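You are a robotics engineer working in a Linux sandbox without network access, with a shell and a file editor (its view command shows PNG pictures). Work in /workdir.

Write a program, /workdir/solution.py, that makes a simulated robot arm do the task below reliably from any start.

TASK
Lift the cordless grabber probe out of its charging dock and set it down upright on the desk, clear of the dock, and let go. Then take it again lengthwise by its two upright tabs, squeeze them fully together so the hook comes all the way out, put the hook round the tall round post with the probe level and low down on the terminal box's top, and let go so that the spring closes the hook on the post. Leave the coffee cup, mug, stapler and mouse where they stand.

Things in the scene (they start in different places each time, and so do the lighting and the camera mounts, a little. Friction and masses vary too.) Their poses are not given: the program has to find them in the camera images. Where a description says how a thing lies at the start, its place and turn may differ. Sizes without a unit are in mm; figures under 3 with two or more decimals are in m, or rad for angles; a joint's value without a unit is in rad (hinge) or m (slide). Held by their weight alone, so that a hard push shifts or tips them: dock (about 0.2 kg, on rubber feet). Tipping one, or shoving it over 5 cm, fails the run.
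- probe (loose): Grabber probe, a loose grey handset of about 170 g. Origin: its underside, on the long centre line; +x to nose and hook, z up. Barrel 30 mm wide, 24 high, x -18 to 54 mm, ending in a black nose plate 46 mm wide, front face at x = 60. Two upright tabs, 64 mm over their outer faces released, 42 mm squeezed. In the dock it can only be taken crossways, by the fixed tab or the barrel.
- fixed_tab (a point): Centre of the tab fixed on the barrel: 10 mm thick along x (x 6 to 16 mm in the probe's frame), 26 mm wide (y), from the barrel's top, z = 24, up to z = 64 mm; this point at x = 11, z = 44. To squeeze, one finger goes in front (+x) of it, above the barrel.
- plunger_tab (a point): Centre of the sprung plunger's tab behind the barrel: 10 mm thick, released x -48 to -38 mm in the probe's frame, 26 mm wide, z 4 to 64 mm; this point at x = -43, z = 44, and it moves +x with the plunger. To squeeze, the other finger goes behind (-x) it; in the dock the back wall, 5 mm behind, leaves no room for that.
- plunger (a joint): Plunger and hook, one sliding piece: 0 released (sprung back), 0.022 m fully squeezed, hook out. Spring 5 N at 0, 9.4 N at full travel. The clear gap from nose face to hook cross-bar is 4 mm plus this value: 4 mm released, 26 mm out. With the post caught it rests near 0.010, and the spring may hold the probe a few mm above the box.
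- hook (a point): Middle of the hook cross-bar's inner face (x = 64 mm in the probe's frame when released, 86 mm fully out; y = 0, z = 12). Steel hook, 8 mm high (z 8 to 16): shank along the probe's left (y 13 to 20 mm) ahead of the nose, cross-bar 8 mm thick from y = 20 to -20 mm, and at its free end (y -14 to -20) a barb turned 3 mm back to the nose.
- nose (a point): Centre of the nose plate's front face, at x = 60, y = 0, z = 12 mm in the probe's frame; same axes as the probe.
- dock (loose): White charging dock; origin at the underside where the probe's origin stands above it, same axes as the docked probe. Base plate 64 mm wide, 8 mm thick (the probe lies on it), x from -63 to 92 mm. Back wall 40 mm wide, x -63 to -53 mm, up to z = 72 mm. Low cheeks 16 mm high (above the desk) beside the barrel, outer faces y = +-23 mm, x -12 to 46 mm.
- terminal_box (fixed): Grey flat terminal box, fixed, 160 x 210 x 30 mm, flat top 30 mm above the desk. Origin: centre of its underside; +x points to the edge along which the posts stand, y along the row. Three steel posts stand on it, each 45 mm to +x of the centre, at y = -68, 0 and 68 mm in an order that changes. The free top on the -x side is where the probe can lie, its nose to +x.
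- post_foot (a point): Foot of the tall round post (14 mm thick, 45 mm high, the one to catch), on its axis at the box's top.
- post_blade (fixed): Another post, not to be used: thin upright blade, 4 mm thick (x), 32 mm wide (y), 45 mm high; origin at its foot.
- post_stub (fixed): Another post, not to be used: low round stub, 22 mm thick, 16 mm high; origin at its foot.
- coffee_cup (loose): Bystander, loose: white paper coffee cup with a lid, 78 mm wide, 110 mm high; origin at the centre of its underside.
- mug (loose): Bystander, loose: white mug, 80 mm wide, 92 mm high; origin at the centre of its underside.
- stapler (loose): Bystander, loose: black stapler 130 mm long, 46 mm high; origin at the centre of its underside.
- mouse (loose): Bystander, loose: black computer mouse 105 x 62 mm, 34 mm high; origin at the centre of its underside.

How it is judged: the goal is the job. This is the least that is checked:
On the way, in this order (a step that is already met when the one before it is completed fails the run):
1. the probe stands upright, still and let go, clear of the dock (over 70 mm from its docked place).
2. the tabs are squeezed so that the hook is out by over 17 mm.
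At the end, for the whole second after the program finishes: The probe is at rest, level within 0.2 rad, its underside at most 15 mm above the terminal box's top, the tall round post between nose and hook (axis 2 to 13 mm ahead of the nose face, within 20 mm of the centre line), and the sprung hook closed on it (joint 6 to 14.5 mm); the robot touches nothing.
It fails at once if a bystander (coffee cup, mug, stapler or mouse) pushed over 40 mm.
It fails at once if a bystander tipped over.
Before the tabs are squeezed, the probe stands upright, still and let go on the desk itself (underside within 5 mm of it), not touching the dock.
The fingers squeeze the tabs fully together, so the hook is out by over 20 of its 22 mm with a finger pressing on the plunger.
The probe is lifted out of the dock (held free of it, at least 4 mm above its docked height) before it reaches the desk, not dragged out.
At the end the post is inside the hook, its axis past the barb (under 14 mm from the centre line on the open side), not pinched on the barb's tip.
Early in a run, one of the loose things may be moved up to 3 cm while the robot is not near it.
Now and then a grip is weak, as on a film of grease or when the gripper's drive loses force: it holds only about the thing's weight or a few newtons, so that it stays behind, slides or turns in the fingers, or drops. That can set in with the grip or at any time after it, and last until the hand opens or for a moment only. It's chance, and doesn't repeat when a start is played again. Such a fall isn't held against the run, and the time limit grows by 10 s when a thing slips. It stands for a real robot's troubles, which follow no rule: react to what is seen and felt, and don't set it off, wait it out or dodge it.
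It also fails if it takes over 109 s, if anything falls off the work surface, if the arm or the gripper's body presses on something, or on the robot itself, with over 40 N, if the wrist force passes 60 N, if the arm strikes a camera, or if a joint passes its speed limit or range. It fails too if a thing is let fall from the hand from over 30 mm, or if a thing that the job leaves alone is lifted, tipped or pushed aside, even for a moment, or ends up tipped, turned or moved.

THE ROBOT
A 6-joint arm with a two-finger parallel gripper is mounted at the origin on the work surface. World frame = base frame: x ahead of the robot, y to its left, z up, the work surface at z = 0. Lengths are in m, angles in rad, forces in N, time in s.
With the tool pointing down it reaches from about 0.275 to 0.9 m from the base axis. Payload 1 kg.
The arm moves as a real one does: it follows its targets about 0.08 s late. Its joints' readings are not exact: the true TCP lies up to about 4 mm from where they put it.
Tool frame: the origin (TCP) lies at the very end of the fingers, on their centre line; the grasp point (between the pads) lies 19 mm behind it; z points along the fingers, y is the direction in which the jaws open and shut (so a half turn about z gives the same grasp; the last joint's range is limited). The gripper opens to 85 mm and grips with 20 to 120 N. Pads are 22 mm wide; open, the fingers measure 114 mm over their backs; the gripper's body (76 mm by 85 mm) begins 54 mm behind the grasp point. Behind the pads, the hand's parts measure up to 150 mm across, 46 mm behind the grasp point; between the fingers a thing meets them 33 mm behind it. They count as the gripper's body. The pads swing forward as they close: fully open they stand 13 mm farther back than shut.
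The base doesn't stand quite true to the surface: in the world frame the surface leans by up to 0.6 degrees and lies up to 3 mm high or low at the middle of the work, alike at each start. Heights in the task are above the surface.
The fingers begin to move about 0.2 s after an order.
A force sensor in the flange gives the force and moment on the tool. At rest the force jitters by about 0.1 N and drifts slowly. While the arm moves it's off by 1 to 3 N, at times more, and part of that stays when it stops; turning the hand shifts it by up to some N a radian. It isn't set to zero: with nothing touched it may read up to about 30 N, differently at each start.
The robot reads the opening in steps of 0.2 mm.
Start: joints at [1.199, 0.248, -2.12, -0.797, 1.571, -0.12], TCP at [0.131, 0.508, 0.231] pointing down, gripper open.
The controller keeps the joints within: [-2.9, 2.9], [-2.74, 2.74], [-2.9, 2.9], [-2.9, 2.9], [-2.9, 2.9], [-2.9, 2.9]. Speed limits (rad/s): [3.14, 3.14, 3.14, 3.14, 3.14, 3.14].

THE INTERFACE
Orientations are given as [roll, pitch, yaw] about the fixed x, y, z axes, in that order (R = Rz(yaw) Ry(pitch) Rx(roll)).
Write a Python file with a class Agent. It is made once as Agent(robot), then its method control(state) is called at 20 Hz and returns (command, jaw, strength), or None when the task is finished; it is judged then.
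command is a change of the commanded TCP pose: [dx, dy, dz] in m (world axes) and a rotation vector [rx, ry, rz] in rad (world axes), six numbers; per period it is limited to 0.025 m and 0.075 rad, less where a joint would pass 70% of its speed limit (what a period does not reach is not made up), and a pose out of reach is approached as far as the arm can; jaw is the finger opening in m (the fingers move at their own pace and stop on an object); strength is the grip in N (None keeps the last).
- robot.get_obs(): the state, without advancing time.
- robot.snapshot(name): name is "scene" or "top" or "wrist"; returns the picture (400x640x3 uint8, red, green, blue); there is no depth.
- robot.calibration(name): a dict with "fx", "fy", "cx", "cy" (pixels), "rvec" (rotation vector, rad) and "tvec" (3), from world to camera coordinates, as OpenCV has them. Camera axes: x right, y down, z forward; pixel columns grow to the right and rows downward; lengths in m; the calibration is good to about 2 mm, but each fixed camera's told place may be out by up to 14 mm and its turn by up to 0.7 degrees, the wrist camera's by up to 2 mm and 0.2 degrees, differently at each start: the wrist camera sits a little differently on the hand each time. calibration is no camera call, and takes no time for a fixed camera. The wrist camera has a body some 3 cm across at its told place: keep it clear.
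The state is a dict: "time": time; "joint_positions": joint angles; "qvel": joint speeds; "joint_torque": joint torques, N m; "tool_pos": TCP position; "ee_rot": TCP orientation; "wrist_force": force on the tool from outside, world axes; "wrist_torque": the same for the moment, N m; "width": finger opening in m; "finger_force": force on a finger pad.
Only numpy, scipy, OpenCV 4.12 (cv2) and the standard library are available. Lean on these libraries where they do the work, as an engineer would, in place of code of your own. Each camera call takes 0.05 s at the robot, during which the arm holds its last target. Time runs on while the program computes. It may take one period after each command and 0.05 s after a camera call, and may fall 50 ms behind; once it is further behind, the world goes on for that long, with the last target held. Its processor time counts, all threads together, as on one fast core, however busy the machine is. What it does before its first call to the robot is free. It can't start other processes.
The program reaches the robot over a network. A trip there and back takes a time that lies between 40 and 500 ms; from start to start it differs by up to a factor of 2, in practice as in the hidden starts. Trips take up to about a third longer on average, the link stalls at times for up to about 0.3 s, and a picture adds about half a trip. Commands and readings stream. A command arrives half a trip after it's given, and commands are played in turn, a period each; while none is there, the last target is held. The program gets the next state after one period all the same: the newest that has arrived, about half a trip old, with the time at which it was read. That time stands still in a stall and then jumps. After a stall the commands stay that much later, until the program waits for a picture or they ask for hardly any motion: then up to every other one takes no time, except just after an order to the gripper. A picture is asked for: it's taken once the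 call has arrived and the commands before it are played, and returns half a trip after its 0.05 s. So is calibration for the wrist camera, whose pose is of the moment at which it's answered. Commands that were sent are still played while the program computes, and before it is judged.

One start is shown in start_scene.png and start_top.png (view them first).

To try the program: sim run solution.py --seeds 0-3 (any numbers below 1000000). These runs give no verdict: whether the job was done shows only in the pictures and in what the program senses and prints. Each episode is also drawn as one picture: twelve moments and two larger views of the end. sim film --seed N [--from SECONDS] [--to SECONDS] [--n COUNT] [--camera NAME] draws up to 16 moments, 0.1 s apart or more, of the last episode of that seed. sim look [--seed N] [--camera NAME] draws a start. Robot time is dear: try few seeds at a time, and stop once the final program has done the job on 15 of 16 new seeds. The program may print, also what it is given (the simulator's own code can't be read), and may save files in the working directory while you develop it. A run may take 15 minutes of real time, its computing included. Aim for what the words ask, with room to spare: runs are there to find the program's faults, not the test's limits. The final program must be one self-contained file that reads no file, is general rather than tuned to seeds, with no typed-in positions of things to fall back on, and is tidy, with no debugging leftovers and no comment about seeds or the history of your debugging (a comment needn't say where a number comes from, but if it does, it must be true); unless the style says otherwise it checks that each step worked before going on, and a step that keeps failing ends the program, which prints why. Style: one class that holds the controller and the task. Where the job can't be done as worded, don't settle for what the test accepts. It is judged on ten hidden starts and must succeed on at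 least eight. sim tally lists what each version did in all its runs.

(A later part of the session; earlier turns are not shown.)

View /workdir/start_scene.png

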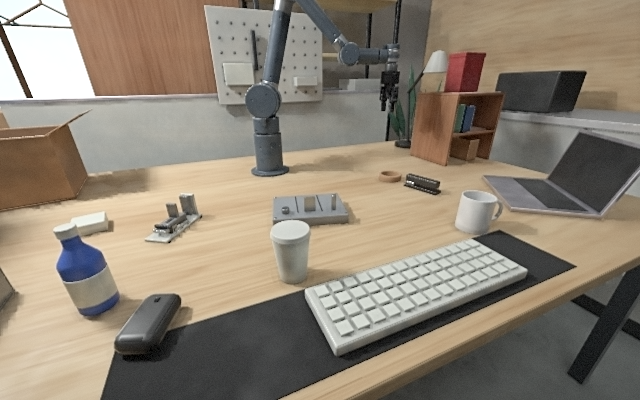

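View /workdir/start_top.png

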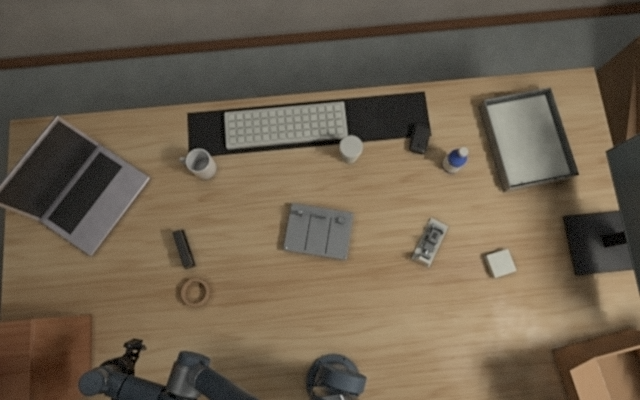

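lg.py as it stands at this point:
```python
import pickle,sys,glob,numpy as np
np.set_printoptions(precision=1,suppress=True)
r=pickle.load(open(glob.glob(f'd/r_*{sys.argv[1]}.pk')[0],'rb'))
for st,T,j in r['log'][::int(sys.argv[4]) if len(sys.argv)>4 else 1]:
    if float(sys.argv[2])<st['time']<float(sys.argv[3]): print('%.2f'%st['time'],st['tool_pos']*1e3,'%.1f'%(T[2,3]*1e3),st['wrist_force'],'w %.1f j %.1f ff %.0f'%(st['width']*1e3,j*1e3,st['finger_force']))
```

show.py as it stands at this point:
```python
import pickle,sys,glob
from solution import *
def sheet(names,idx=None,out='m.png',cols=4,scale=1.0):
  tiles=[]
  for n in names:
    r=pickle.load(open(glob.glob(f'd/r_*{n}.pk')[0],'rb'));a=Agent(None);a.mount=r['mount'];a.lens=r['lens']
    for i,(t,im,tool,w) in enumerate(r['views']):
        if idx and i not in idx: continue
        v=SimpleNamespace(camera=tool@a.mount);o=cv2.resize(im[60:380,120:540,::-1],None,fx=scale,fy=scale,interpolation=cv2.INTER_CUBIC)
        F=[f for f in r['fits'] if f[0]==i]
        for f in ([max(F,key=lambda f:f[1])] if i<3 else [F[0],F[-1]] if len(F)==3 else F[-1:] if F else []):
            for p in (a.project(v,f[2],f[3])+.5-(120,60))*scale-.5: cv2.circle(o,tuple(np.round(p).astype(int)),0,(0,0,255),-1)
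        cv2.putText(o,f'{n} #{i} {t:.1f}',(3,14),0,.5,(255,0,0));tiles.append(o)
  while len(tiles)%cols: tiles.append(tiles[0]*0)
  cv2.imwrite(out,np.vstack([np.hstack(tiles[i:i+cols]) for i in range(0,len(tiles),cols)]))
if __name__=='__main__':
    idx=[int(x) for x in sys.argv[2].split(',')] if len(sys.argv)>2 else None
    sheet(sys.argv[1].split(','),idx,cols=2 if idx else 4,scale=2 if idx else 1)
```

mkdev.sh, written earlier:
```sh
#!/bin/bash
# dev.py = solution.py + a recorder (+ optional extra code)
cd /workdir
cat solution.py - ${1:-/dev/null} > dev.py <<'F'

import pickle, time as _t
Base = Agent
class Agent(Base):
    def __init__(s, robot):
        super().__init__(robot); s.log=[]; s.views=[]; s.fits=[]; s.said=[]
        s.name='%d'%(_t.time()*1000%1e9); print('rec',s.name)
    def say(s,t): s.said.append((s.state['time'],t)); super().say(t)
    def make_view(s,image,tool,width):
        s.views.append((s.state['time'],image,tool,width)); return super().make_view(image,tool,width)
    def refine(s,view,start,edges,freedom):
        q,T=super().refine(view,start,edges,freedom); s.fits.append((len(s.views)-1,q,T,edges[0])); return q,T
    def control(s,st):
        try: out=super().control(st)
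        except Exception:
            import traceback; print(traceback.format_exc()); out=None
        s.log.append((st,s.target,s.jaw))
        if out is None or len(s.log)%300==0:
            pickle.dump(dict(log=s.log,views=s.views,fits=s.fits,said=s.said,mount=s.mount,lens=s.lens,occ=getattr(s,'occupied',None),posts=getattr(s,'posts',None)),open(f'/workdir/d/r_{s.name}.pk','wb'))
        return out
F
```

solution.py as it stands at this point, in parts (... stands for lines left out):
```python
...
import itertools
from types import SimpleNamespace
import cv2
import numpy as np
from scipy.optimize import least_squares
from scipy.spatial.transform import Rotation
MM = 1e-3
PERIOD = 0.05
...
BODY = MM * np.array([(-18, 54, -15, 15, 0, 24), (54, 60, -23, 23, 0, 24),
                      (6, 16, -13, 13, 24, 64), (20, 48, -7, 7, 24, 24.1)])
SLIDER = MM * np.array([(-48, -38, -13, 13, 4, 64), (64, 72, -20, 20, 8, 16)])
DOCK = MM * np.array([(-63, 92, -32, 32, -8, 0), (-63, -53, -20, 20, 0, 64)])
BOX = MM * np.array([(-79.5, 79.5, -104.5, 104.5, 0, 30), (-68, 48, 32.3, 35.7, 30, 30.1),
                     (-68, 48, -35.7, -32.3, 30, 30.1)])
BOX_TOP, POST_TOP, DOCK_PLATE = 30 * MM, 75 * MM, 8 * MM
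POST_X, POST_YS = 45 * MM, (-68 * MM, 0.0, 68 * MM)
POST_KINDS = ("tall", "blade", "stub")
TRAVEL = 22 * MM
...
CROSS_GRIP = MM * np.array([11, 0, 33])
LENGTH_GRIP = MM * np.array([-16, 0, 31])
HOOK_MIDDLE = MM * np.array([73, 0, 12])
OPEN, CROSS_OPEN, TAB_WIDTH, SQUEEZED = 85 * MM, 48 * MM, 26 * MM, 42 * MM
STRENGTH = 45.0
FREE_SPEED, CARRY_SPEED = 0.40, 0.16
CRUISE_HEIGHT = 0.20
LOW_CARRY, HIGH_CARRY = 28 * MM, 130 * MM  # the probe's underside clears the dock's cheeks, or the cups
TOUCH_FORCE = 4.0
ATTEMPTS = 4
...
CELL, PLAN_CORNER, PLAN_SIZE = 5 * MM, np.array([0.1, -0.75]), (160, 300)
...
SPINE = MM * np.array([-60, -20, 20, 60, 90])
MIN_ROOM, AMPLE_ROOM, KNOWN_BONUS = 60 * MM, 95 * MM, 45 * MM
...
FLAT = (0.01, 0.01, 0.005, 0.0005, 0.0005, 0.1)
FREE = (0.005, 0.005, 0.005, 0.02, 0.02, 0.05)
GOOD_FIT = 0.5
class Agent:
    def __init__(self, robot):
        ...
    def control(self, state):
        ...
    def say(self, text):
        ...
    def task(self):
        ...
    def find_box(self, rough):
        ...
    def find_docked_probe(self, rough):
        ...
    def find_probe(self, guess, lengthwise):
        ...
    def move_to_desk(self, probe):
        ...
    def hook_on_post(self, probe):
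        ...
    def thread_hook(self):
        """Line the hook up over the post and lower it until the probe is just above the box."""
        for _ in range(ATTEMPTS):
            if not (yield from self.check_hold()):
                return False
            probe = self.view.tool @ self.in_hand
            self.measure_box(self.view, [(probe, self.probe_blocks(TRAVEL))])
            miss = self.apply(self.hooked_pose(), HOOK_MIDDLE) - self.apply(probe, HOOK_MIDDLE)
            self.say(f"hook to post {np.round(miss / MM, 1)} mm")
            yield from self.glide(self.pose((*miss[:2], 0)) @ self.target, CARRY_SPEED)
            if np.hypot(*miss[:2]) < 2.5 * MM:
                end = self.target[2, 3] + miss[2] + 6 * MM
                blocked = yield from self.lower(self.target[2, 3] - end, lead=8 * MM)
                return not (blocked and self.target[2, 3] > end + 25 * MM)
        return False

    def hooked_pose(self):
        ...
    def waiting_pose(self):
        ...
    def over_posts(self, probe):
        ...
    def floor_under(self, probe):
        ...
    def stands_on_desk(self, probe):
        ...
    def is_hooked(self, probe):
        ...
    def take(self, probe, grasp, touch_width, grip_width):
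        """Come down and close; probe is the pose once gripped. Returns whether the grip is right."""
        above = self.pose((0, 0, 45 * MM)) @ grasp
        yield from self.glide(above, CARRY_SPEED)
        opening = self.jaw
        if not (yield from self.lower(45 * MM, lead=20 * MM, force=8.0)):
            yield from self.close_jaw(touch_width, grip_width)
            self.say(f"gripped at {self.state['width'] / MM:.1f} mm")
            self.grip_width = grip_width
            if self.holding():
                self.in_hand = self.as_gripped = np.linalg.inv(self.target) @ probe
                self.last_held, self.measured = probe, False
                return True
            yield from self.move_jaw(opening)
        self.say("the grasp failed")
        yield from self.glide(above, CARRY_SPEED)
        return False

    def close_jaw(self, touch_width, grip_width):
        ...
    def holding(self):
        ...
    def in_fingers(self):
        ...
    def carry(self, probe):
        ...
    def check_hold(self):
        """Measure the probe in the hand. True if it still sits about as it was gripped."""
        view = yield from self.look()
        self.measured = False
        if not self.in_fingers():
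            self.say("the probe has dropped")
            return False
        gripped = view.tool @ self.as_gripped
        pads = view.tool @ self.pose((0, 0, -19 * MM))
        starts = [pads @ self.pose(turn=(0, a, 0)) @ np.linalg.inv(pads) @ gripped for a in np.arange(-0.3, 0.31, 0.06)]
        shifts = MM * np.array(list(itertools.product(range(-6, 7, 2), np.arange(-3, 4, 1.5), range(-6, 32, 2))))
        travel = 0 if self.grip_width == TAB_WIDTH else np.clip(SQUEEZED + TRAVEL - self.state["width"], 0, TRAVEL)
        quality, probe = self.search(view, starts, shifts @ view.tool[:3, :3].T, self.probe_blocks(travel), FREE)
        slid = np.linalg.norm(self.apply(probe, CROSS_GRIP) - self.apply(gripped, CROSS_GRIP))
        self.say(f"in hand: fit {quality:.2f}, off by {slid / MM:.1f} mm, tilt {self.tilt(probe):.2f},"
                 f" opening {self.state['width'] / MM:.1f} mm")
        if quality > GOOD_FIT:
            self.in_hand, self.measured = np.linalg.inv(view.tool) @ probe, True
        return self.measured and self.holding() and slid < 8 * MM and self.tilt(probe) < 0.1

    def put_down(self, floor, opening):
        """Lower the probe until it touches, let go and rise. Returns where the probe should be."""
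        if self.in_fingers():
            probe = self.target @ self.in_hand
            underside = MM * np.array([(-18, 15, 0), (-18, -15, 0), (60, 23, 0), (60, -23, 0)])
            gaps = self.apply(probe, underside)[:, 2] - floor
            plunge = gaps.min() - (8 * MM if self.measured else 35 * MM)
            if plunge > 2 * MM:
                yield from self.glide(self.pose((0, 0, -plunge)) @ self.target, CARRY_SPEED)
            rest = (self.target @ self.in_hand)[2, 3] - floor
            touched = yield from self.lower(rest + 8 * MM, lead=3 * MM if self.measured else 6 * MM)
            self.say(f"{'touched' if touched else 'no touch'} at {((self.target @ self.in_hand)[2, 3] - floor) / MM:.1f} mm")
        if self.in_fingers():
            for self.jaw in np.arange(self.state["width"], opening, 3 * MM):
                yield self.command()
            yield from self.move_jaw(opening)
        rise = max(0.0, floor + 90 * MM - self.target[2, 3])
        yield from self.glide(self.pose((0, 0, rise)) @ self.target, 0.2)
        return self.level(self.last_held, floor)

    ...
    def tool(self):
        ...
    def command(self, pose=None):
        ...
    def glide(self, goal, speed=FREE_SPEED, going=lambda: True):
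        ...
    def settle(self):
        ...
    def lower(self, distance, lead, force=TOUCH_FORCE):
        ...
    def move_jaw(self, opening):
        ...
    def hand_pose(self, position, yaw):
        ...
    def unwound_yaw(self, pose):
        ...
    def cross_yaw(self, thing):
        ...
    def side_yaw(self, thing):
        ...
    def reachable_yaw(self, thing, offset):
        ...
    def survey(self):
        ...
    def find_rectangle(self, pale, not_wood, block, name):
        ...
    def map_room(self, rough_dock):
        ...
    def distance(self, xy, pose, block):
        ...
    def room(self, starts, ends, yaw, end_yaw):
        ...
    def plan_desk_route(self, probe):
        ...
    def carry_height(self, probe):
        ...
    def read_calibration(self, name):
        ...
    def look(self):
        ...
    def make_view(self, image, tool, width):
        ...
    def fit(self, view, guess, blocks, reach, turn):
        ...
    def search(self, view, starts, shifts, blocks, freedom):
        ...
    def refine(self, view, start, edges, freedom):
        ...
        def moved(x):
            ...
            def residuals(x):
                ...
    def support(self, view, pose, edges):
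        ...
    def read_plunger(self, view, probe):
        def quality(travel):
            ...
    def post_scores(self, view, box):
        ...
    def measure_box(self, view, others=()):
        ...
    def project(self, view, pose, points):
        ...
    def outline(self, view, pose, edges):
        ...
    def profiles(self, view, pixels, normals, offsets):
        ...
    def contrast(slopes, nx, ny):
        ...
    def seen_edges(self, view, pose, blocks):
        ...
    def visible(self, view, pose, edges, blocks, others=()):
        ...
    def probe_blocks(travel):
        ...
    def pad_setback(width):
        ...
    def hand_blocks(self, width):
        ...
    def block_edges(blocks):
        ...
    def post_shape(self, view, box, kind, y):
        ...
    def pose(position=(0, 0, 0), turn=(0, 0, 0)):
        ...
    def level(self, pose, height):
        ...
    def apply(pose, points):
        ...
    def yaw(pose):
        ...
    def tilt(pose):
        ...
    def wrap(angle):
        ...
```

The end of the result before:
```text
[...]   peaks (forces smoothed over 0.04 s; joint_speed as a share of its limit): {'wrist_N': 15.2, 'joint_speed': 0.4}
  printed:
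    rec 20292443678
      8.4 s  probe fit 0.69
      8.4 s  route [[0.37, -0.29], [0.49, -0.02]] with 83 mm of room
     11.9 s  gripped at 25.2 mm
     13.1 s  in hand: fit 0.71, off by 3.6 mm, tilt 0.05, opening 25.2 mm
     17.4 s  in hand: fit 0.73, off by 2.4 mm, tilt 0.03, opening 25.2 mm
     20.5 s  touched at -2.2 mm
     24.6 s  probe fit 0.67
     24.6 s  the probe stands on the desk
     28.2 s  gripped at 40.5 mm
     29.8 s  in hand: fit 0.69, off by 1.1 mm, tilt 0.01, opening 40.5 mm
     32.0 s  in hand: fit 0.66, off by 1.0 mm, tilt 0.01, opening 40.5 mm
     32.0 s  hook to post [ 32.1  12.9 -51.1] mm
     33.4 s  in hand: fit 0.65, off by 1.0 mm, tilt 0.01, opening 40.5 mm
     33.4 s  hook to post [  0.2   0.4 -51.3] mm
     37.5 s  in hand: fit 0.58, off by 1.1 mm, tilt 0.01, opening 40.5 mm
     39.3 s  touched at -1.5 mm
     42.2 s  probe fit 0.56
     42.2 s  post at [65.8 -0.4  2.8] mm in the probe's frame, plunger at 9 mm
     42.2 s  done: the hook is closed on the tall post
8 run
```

```bash
cd /workdir; python3 - <<'E'
import pickle,glob,numpy as np
for f in sorted(glob.glob('d/r_202*')):
    r=pickle.load(open(f,'rb'));t=np.array([l[0]['time'] for l in r['log']]);F=np.array([l[0]['wrist_force'][2] for l in r['log']]);F-=np.median(F)
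    ev=[(tt,x[:7]) for tt,x in r['said'] if x[:4] in('grip','touc')]
    print(f,[(x,round(F[(t>tt-1.5)&(t<tt+1.2)].max(),1)) for tt,x in ev])
E
python3 lg.py 791904 45 49 2; python3 lg.py 791904 32.5 34.6 ; python3 show.py 791904,333923 3,4,9,10
```

View /workdir/m.png

```text
d/r_20225480888.pk [('gripped', np.float64(3.3)), ('touched', np.float64(20.5)), ('gripped', np.float64(9.6)), ('touched', np.float64(12.2))]
d/r_20225483226.pk [('gripped', np.float64(4.1)), ('touched', np.float64(15.0)), ('gripped', np.float64(12.1)), ('touched', np.float64(12.4))]
d/r_20225627377.pk [('gripped', np.float64(2.6)), ('touched', np.float64(18.1)), ('gripped', np.float64(9.5)), ('touched', np.float64(11.0))]
d/r_20225628173.pk [('gripped', np.float64(4.4)), ('touched', np.float64(18.4)), ('gripped', np.float64(8.1)), ('touched', np.float64(12.7))]
d/r_20277791904.pk [('gripped', np.float64(4.0)), ('touched', np.float64(22.5)), ('gripped', np.float64(12.0)), ('touched', np.float64(13.4))]
d/r_20278333923.pk [('gripped', np.float64(5.4)), ('touched', np.float64(14.2)), ('gripped', np.float64(6.9)), ('touched', np.float64(14.2))]
d/r_20280293660.pk [('gripped', np.float64(2.6)), ('touched', np.float64(15.6)), ('gripped', np.float64(11.8)), ('touched', np.float64(9.9))]
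d/r_20292443678.pk [('gripped', np.float64(4.0)), ('touched', np.float64(16.0)), ('gripped', np.float64(6.5)), ('touched', np.float64(11.9))]
45.19 [462.5 186.4  70.2] 68.9 [-3.9 36.2  8.3] w 40.5 j 0.0 ff 46
45.29 [462.5 186.3  70.1] 68.0 [-3.7 36.2  8.2] w 40.5 j 0.0 ff 46
45.40 [462.5 186.3  70.1] 67.1 [-3.6 36.3  8.2] w 40.5 j 0.0 ff 46
45.50 [462.5 186.4  70.2] 67.1 [-3.5 36.3  8.2] w 40.5 j 0.0 ff 46
45.60 [462.5 186.3  70.1] 67.1 [-4.  35.9  8.6] w 40.5 j 0.0 ff 46
45.69 [462.5 186.3  69.5] 66.5 [-3.2 36.3  8.2] w 40.5 j 0.0 ff 46
45.77 [462.5 186.4  68.7] 65.7 [-3.1 36.   8.3] w 40.5 j 0.0 ff 46
45.90 [462.5 186.3  67.5] 64.8 [-2.9 36.4  8.9] w 40.5 j 0.0 ff 46
46.01 [462.4 186.3  67.1] 64.1 [-3.1 36.3  8.7] w 40.5 j 0.0 ff 46
46.11 [462.5 186.3  67.2] 64.1 [-2.7 36.2  8.6] w 40.5 j 0.0 ff 46
46.20 [462.7 186.4  67.1] 64.1 [-2.6 36.5  8.9] w 40.5 j 0.0 ff 46
46.28 [462.5 186.3  66.2] 63.4 [-3.1 36.7  9.2] w 40.5 j 0.0 ff 46
46.41 [462.5 186.4  65.1] 62.5 [-3.1 37.   9.1] w 40.5 j 0.0 ff 46
46.49 [462.4 186.3  64.3] 61.7 [-3.2 36.2  9.3] w 40.5 j 0.0 ff 46
46.61 [462.4 186.3  64. ] 61.0 [-3.4 36.1  8.8] w 40.5 j 0.0 ff 46
46.71 [462.5 186.3  64.1] 61.0 [-3.3 36.5  9.1] w 40.5 j 0.0 ff 46
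46.77 [462.5 186.4  64.1] 61.0 [-2.9 36.2  9.1] w 40.5 j 0.0 ff 46
46.92 [463.  186.5  63.7] 63.7 [-3.7 36.1 12.5] w 40.5 j 0.0 ff 46
47.01 [463.6 186.7  63.6] 63.7 [-5.2 36.2 18.5] w 40.5 j 43.5 ff 49
47.08 [464.1 186.9  63.6] 63.7 [-6.5 35.3 21.4] w 40.5 j 49.5 ff 50
47.18 [464.5 187.1  63.6] 63.7 [-7.3 35.2 23. ] w 40.5 j 55.5 ff 50
47.30 [464.5 187.1  63.6] 63.7 [-7.2 35.4 22.7] w 40.5 j 61.5 ff 50
47.38 [464.5 187.1  63.6] 63.7 [-7.5 35.6 22.9] w 40.5 j 67.5 ff 50
47.48 [464.  186.7  63.8] 63.7 [-2.8 36.1 12.4] w 40.5 j 73.5 ff 47
47.60 [463.8 186.6  63.7] 63.7 [-2.1 36.5 13.4] w 40.5 j 79.5 ff 47
47.68 [462.1 186.5  62.7] 63.7 [-3.6 37.1  9.6] w 45.0 j 85.0 ff 9
47.78 [461.5 186.   62.2] 63.7 [-3.3 35.6  8.5] w 50.0 j 85.0 ff 8
47.91 [461.8 186.6  63.2] 63.7 [-5.  36.6 10.3] w 58.0 j 85.0 ff 0
47.98 [462.6 186.   63.5] 63.7 [-2.8 35.7 10.7] w 61.4 j 85.0 ff 0
48.09 [462.4 186.1  63.6] 63.7 [-2.9 35.2 10.9] w 68.9 j 85.0 ff 0
48.20 [462.4 186.3  63.7] 63.7 [-3.7 36.1 10.4] w 75.6 j 85.0 ff 0
48.27 [462.5 186.4  63.8] 63.7 [-3.4 37.1 10.4] w 79.4 j 85.0 ff 0
48.38 [462.5 186.2  63.7] 65.6 [-3.  36.3 10.1] w 84.9 j 85.0 ff 0
48.48 [462.4 186.2  63.7] 78.1 [-3.4 36.1 10.5] w 85.1 j 85.0 ff 0
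48.61 [462.5 186.3  63.7] 96.0 [-3.1 36.2 10.2] w 85.1 j 85.0 ff 0
48.68 [462.4 186.3  63.7] 112.1 [-3.3 36.  10.4] w 85.1 j 85.0 ff 0
48.77 [462.4 186.3  63.7] 119.1 [-3.  36.2 10.3] w 85.1 j 85.0 ff 0
48.87 [462.5 186.3  63.7] 119.1 [-3.1 36.2 10.4] w 85.1 j 85.0 ff 0
32.58 [325.9  99.5  29.8] 29.9 [-3.2 36.2 10.9] w 85.1 j 82.0 ff 0
32.63 [325.9  99.4  29.8] 29.9 [-3.  35.7 10.3] w 85.1 j 79.0 ff 0
32.67 [325.9  99.5  29.8] 29.9 [-3.3 36.1 10.6] w 85.1 j 76.0 ff 0
32.72 [325.9  99.4  29.8] 29.9 [-3.1 36.1 11.2] w 85.1 j 73.0 ff 0
32.77 [325.9  99.5  29.8] 29.9 [-3.3 35.8 10.5] w 85.1 j 70.0 ff 0
32.81 [325.9  99.5  29.8] 29.9 [-3.  35.9 10.3] w 85.1 j 67.0 ff 0
32.86 [325.9  99.5  29.8] 29.9 [-2.8 35.9 10.4] w 85.1 j 64.0 ff 0
32.92 [325.9  99.5  29.8] 29.9 [-3.1 35.8 10.6] w 85.1 j 61.0 ff 0
32.97 [325.9  99.5  29.8] 29.9 [-3.5 36.1 10.8] w 85.1 j 58.0 ff 0
33.02 [325.9  99.5  29.8] 29.9 [-3.2 36.  10.8] w 85.1 j 55.0 ff 0
33.08 [325.9  99.5  29.8] 30.6 [-3.  36.  10.8] w 85.1 j 52.0 ff 0
33.12 [325.9  99.5  29.8] 31.2 [-3.3 36.3 10.9] w 85.1 j 49.0 ff 0
33.17 [325.9  99.5  29.8] 31.8 [-3.  36.2 10.4] w 85.1 j 46.0 ff 0
33.23 [325.9  99.5  29.8] 32.4 [-3.2 36.2 10.9] w 82.5 j 43.0 ff 0
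33.28 [325.9  99.5  29.8] 33.0 [-3.4 36.4 10.5] w 79.3 j 40.0 ff 0
33.33 [325.9  99.5  29.8] 33.5 [-3.6 36.2 10.6] w 76.3 j 37.0 ff 0
33.38 [325.9  99.4  29.8] 33.9 [-3.  35.8 10.6] w 73.9 j 34.0 ff 0
33.43 [325.9  99.5  29.8] 33.9 [-3.4 36.1 10.7] w 71.0 j 0.0 ff 0
33.48 [325.9  99.5  29.8] 33.9 [-3.5 36.  10.7] w 67.9 j 0.0 ff 0
33.52 [325.9  99.5  29.8] 33.9 [-3.3 36.3 10.6] w 65.6 j 0.0 ff 0
33.58 [326.4  99.5  30.3] 33.9 [-2.8 35.6 14.6] w 62.7 j 0.0 ff 6
33.62 [327.1  99.5  30.8] 33.9 [-1.7 36.2 12.8] w 60.7 j 0.0 ff 6
33.62 [327.1  99.5  30.8] 33.9 [-1.7 36.2 12.8] w 60.7 j 0.0 ff 6
33.64 [327.4  99.5  31.3] 33.9 [-2.6 35.8 12.1] w 58.6 j 0.0 ff 7
33.69 [327.5  99.6  31.9] 33.9 [-2.9 36.5 11.9] w 55.7 j 0.0 ff 7
33.83 [327.8  99.6  33.5] 33.9 [-2.2 36.3 13.8] w 47.1 j 0.0 ff 9
33.88 [327.5  99.6  34. ] 33.9 [-2.  36.4 13.9] w 44.1 j 0.0 ff 10
33.93 [327.2  99.6  34.5] 33.9 [-5.3 36.2 21.5] w 41.3 j 0.0 ff 28
33.99 [326.9  99.6  34.8] 33.9 [-3.5 36.6 17. ] w 40.7 j 0.0 ff 45
34.04 [326.9  99.6  34.8] 33.9 [-3.3 36.5 16.4] w 40.7 j 0.0 ff 45
34.09 [326.9  99.6  34.8] 33.9 [-3.3 36.6 16.6] w 40.7 j 0.0 ff 45
34.12 [326.9  99.6  34.9] 33.9 [-3.4 36.3 16.7] w 40.7 j 0.0 ff 45
34.17 [326.9  99.6  34.8] 33.9 [-3.5 36.7 16.4] w 40.7 j 0.0 ff 45
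34.24 [326.9  99.5  34.8] 35.0 [-3.4 36.7 16.7] w 40.7 j 0.0 ff 45
34.29 [326.9  99.6  34.8] 37.8 [-3.5 36.8 16.4] w 40.7 j 0.0 ff 45
34.34 [326.9  99.6  34.8] 42.2 [-3.6 36.8 16.5] w 40.7 j 0.0 ff 45
34.38 [326.9  99.6  34.8] 47.9 [-3.6 36.7 16.6] w 40.7 j 0.0 ff 45
34.43 [326.9  99.6  34.8] 54.6 [-3.6 36.8 16.7] w 40.7 j 0.0 ff 45
34.48 [326.9  99.5  34.8] 61.9 [-3.5 36.6 16.6] w 40.7 j 0.0 ff 45
34.52 [326.9  99.6  34.8] 69.7 [-3.4 36.8 16.6] w 40.7 j 0.0 ff 45
34.58 [326.9  99.6  34.8] 77.7 [-3.7 36.9 16.5] w 40.7 j 0.0 ff 45
```

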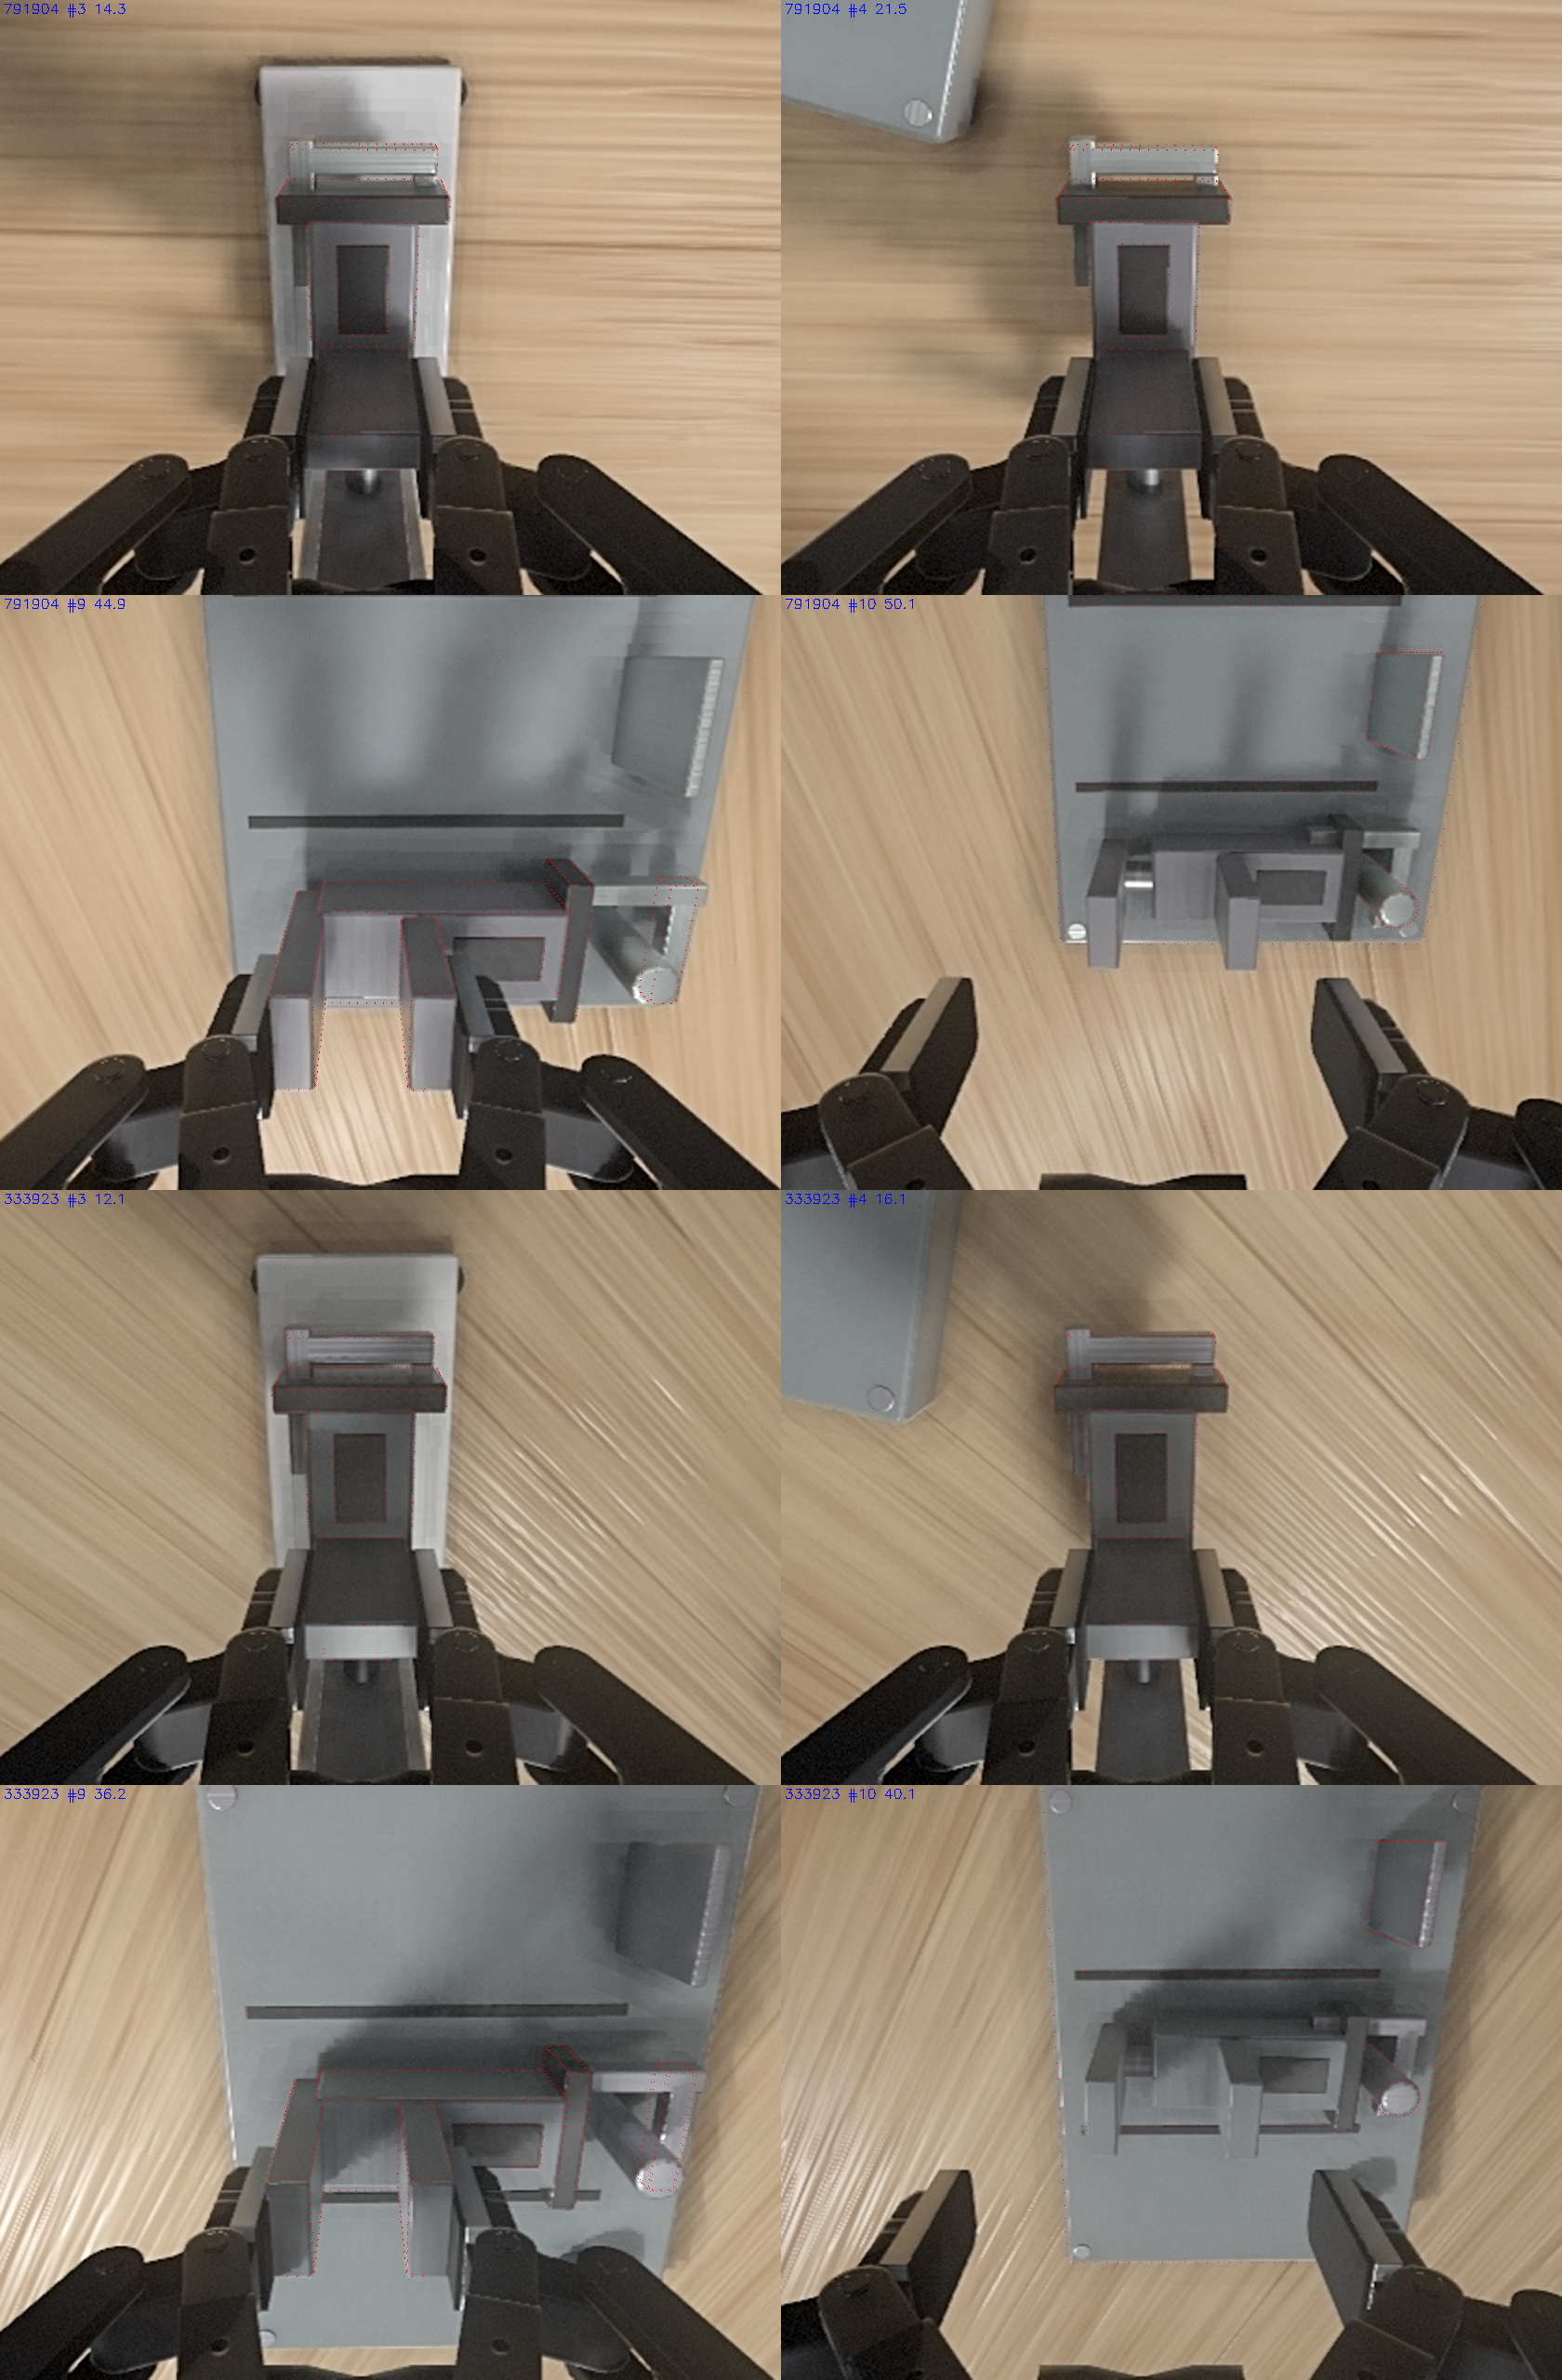

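```bash
cd /workdir; python3 - <<'E'
s=open('solution.py').read()
s=s.replace("lead=8 * MM)","lead=5 * MM)").replace("lead=20 * MM, force=8.0","lead=8 * MM, force=8.0").replace("lead=3 * MM if self.measured else 6 * MM","lead=3 * MM")
s=s.replace("self.pose((0, 0, 45 * MM)) @ grasp","self.pose((0, 0, 40 * MM)) @ grasp").replace("self.lower(45 * MM,","self.lower(40 * MM,")
s=s.replace("slid < 8 * MM and self.tilt(probe) < 0.1","slid < 9 * MM and self.tilt(probe) < 0.15")
open('solution.py','w').write(s)
E
cat > inj.py <<'E'

import os
Rec = Agent
class Agent(Rec):
    # each fault: (grip width in mm, index of the carry within that grip, periods into it, periods open)
    FAULTS=eval(open('/workdir/faults.txt').read())
    def __init__(s,r):
        super().__init__(r)
        for k in range(99):
            try: os.mkdir(f'/workdir/lock/{k}'); break
            except OSError: pass
        s.faults=list(s.FAULTS[k%len(s.FAULTS)]); print('FAULTS',s.faults); s.n=0; s.t0=None; s.k=0
    def take(s,*a):
        s.k=0; return (yield from super().take(*a))
    def carry(s,p):
        if s.faults and s.t0 is None and round(s.grip_width*1e3)==s.faults[0][0] and s.k==s.faults[0][1]:
            f=s.faults.pop(0); s.t0=(s.n+f[2],s.n+f[2]+f[3],0.034 if f[0]==26 else 0.072)
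        s.k+=1
        yield from super().carry(p)
    def control(s,st):
        s.n+=1; out=super().control(st)
        if out and s.t0:
            if s.n==s.t0[0]: print('   INJECT',st['time'])
            if s.t0[0]<=s.n<s.t0[1]: out=(out[0],s.t0[2],out[2])
            if s.n>=s.t0[1]: s.t0=None
        return out
E
echo "[[(26,1,2,6),(42,1,8,10)],[(26,1,5,6),(42,1,14,10)],[(26,0,1,6),(42,1,20,10)],[(26,2,12,6),(42,0,8,10)]]" > faults.txt; rm -rf lock; mkdir lock; ./mkdev.sh inj.py; sim run dev.py --seeds 20-23 > o2.txt; grep -v -E "box 0|box fit|dock fit" o2.txt
```

```text
seed 20: ran (70.58 s, 2.89 s of it while the program computed)
  peaks (forces smoothed over 0.04 s; joint_speed as a share of its limit): {'wrist_N': 19.04, 'joint_speed': 0.38}
  printed:
    rec 20390968428
    FAULTS [(26, 0, 1, 6), (42, 1, 20, 10)]
      8.5 s  probe fit 0.71
      8.5 s  route [[0.41, -0.31], [0.42, -0.07]] with 83 mm of room
     13.5 s  gripped at 25.2 mm
       INJECT 13.5667
     14.8 s  in hand: fit 0.69, off by 21.9 mm, tilt 0.03, opening 24.2 mm
     15.4 s  touched at -0.2 mm
     17.9 s  probe fit 0.70
     17.9 s  the probe is not yet set down on the desk
     17.9 s  route [[0.41, -0.31], [0.42, -0.07]] with 81 mm of room
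     22.9 s  gripped at 25.2 mm
     24.2 s  in hand: fit 0.68, off by 4.8 mm, tilt 0.07, opening 25.2 mm
     28.0 s  in hand: fit 0.73, off by 3.4 mm, tilt 0.07, opening 25.2 mm
     31.8 s  touched at -3.5 mm
     36.1 s  probe fit 0.68
     36.1 s  the probe stands on the desk
     41.5 s  gripped at 40.7 mm
     43.1 s  in hand: fit 0.72, off by 0.9 mm, tilt 0.01, opening 40.5 mm
       INJECT 44.2333
     46.1 s  the probe has dropped
     47.0 s  the probe has dropped
     48.5 s  probe fit 0.66
     48.5 s  the probe is not yet on the post
     53.9 s  gripped at 40.7 mm
     55.2 s  in hand: fit 0.68, off by 0.7 mm, tilt 0.00, opening 40.5 mm
     56.7 s  in hand: fit 0.67, off by 0.9 mm, tilt 0.01, opening 40.5 mm
     56.7 s  hook to post [ 33.3  -7.7 -50.6] mm
     58.0 s  in hand: fit 0.67, off by 1.2 mm, tilt 0.01, opening 40.5 mm
     58.0 s  hook to post [  0.4  -0.7 -50.2] mm
     64.0 s  in hand: fit 0.59, off by 1.3 mm, tilt 0.01, opening 40.5 mm
     65.9 s  touched at -1.3 mm
     68.9 s  probe fit 0.59
     68.9 s  post at [65.6  1.6  0.9] mm in the probe's frame, plunger at 9 mm
     68.9 s  done: the hook is closed on the tall post
seed 21: ran (23.29 s, 1.62 s of it while the program computed)
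  peaks (forces smoothed over 0.04 s; joint_speed as a share of its limit): {'wrist_N': 6.04, 'joint_speed': 0.31}
  printed:
    rec 20390919448
    FAULTS [(26, 1, 5, 6), (42, 1, 14, 10)]
      8.7 s  probe fit 0.72
      8.7 s  route [[0.43, -0.13], [0.39, -0.07]] with 83 mm of room
     14.4 s  gripped at 25.2 mm
     15.7 s  in hand: fit 0.72, off by 1.8 mm, tilt 0.04, opening 25.2 mm
       INJECT 16.0667
     18.2 s  the probe has dropped
     19.9 s  probe fit 0.40
     21.3 s  probe fit 0.38
     21.3 s  giving up: lost sight of the probe, or it has fallen over
seed 22: ran (25.27 s, 2.11 s of it while the program computed)
  peaks (forces smoothed over 0.04 s; joint_speed as a share of its limit): {'wrist_N': 5.48, 'joint_speed': 0.31}
  printed:
    rec 20391147771
    FAULTS [(26, 2, 12, 6), (42, 0, 8, 10)]
      9.8 s  probe fit 0.71
      9.8 s  route [[0.45, -0.27], [0.47, 0.03]] with 83 mm of room
     15.2 s  gripped at 25.2 mm
     16.4 s  in hand: fit 0.73, off by 0.3 mm, tilt 0.00, opening 25.2 mm
       INJECT 17.8333
     20.0 s  the probe has dropped
     21.8 s  probe fit 0.34
     23.3 s  probe fit 0.36
     23.3 s  giving up: lost sight of the probe, or it has fallen over
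seed 23: ran (19.78 s, 1.82 s of it while the program computed)
  peaks (forces smoothed over 0.04 s; joint_speed as a share of its limit): {'wrist_N': 3.12, 'joint_speed': 0.27}
  printed:
    rec 20390834283
    FAULTS [(26, 1, 2, 6), (42, 1, 8, 10)]
      8.2 s  probe fit 0.69
      8.2 s  route [[0.47, -0.2], [0.42, 0.1]] with 83 mm of room
     12.4 s  gripped at 25.2 mm
     13.5 s  in hand: fit 0.73, off by 1.7 mm, tilt 0.02, opening 25.2 mm
       INJECT 13.7167
     15.3 s  the probe has dropped
     16.7 s  probe fit 0.34
     17.9 s  probe fit 0.32
     17.9 s  giving up: lost sight of the probe, or it has fallen over
seed 20 drawn, picture: /workdir/pics/film_29_20.png
seed 21 drawn, picture: /workdir/pics/film_29_21.png
seed 22 drawn, picture: /workdir/pics/film_29_22.png
seed 23 drawn, picture: /workdir/pics/film_29_23.png
4 run
```

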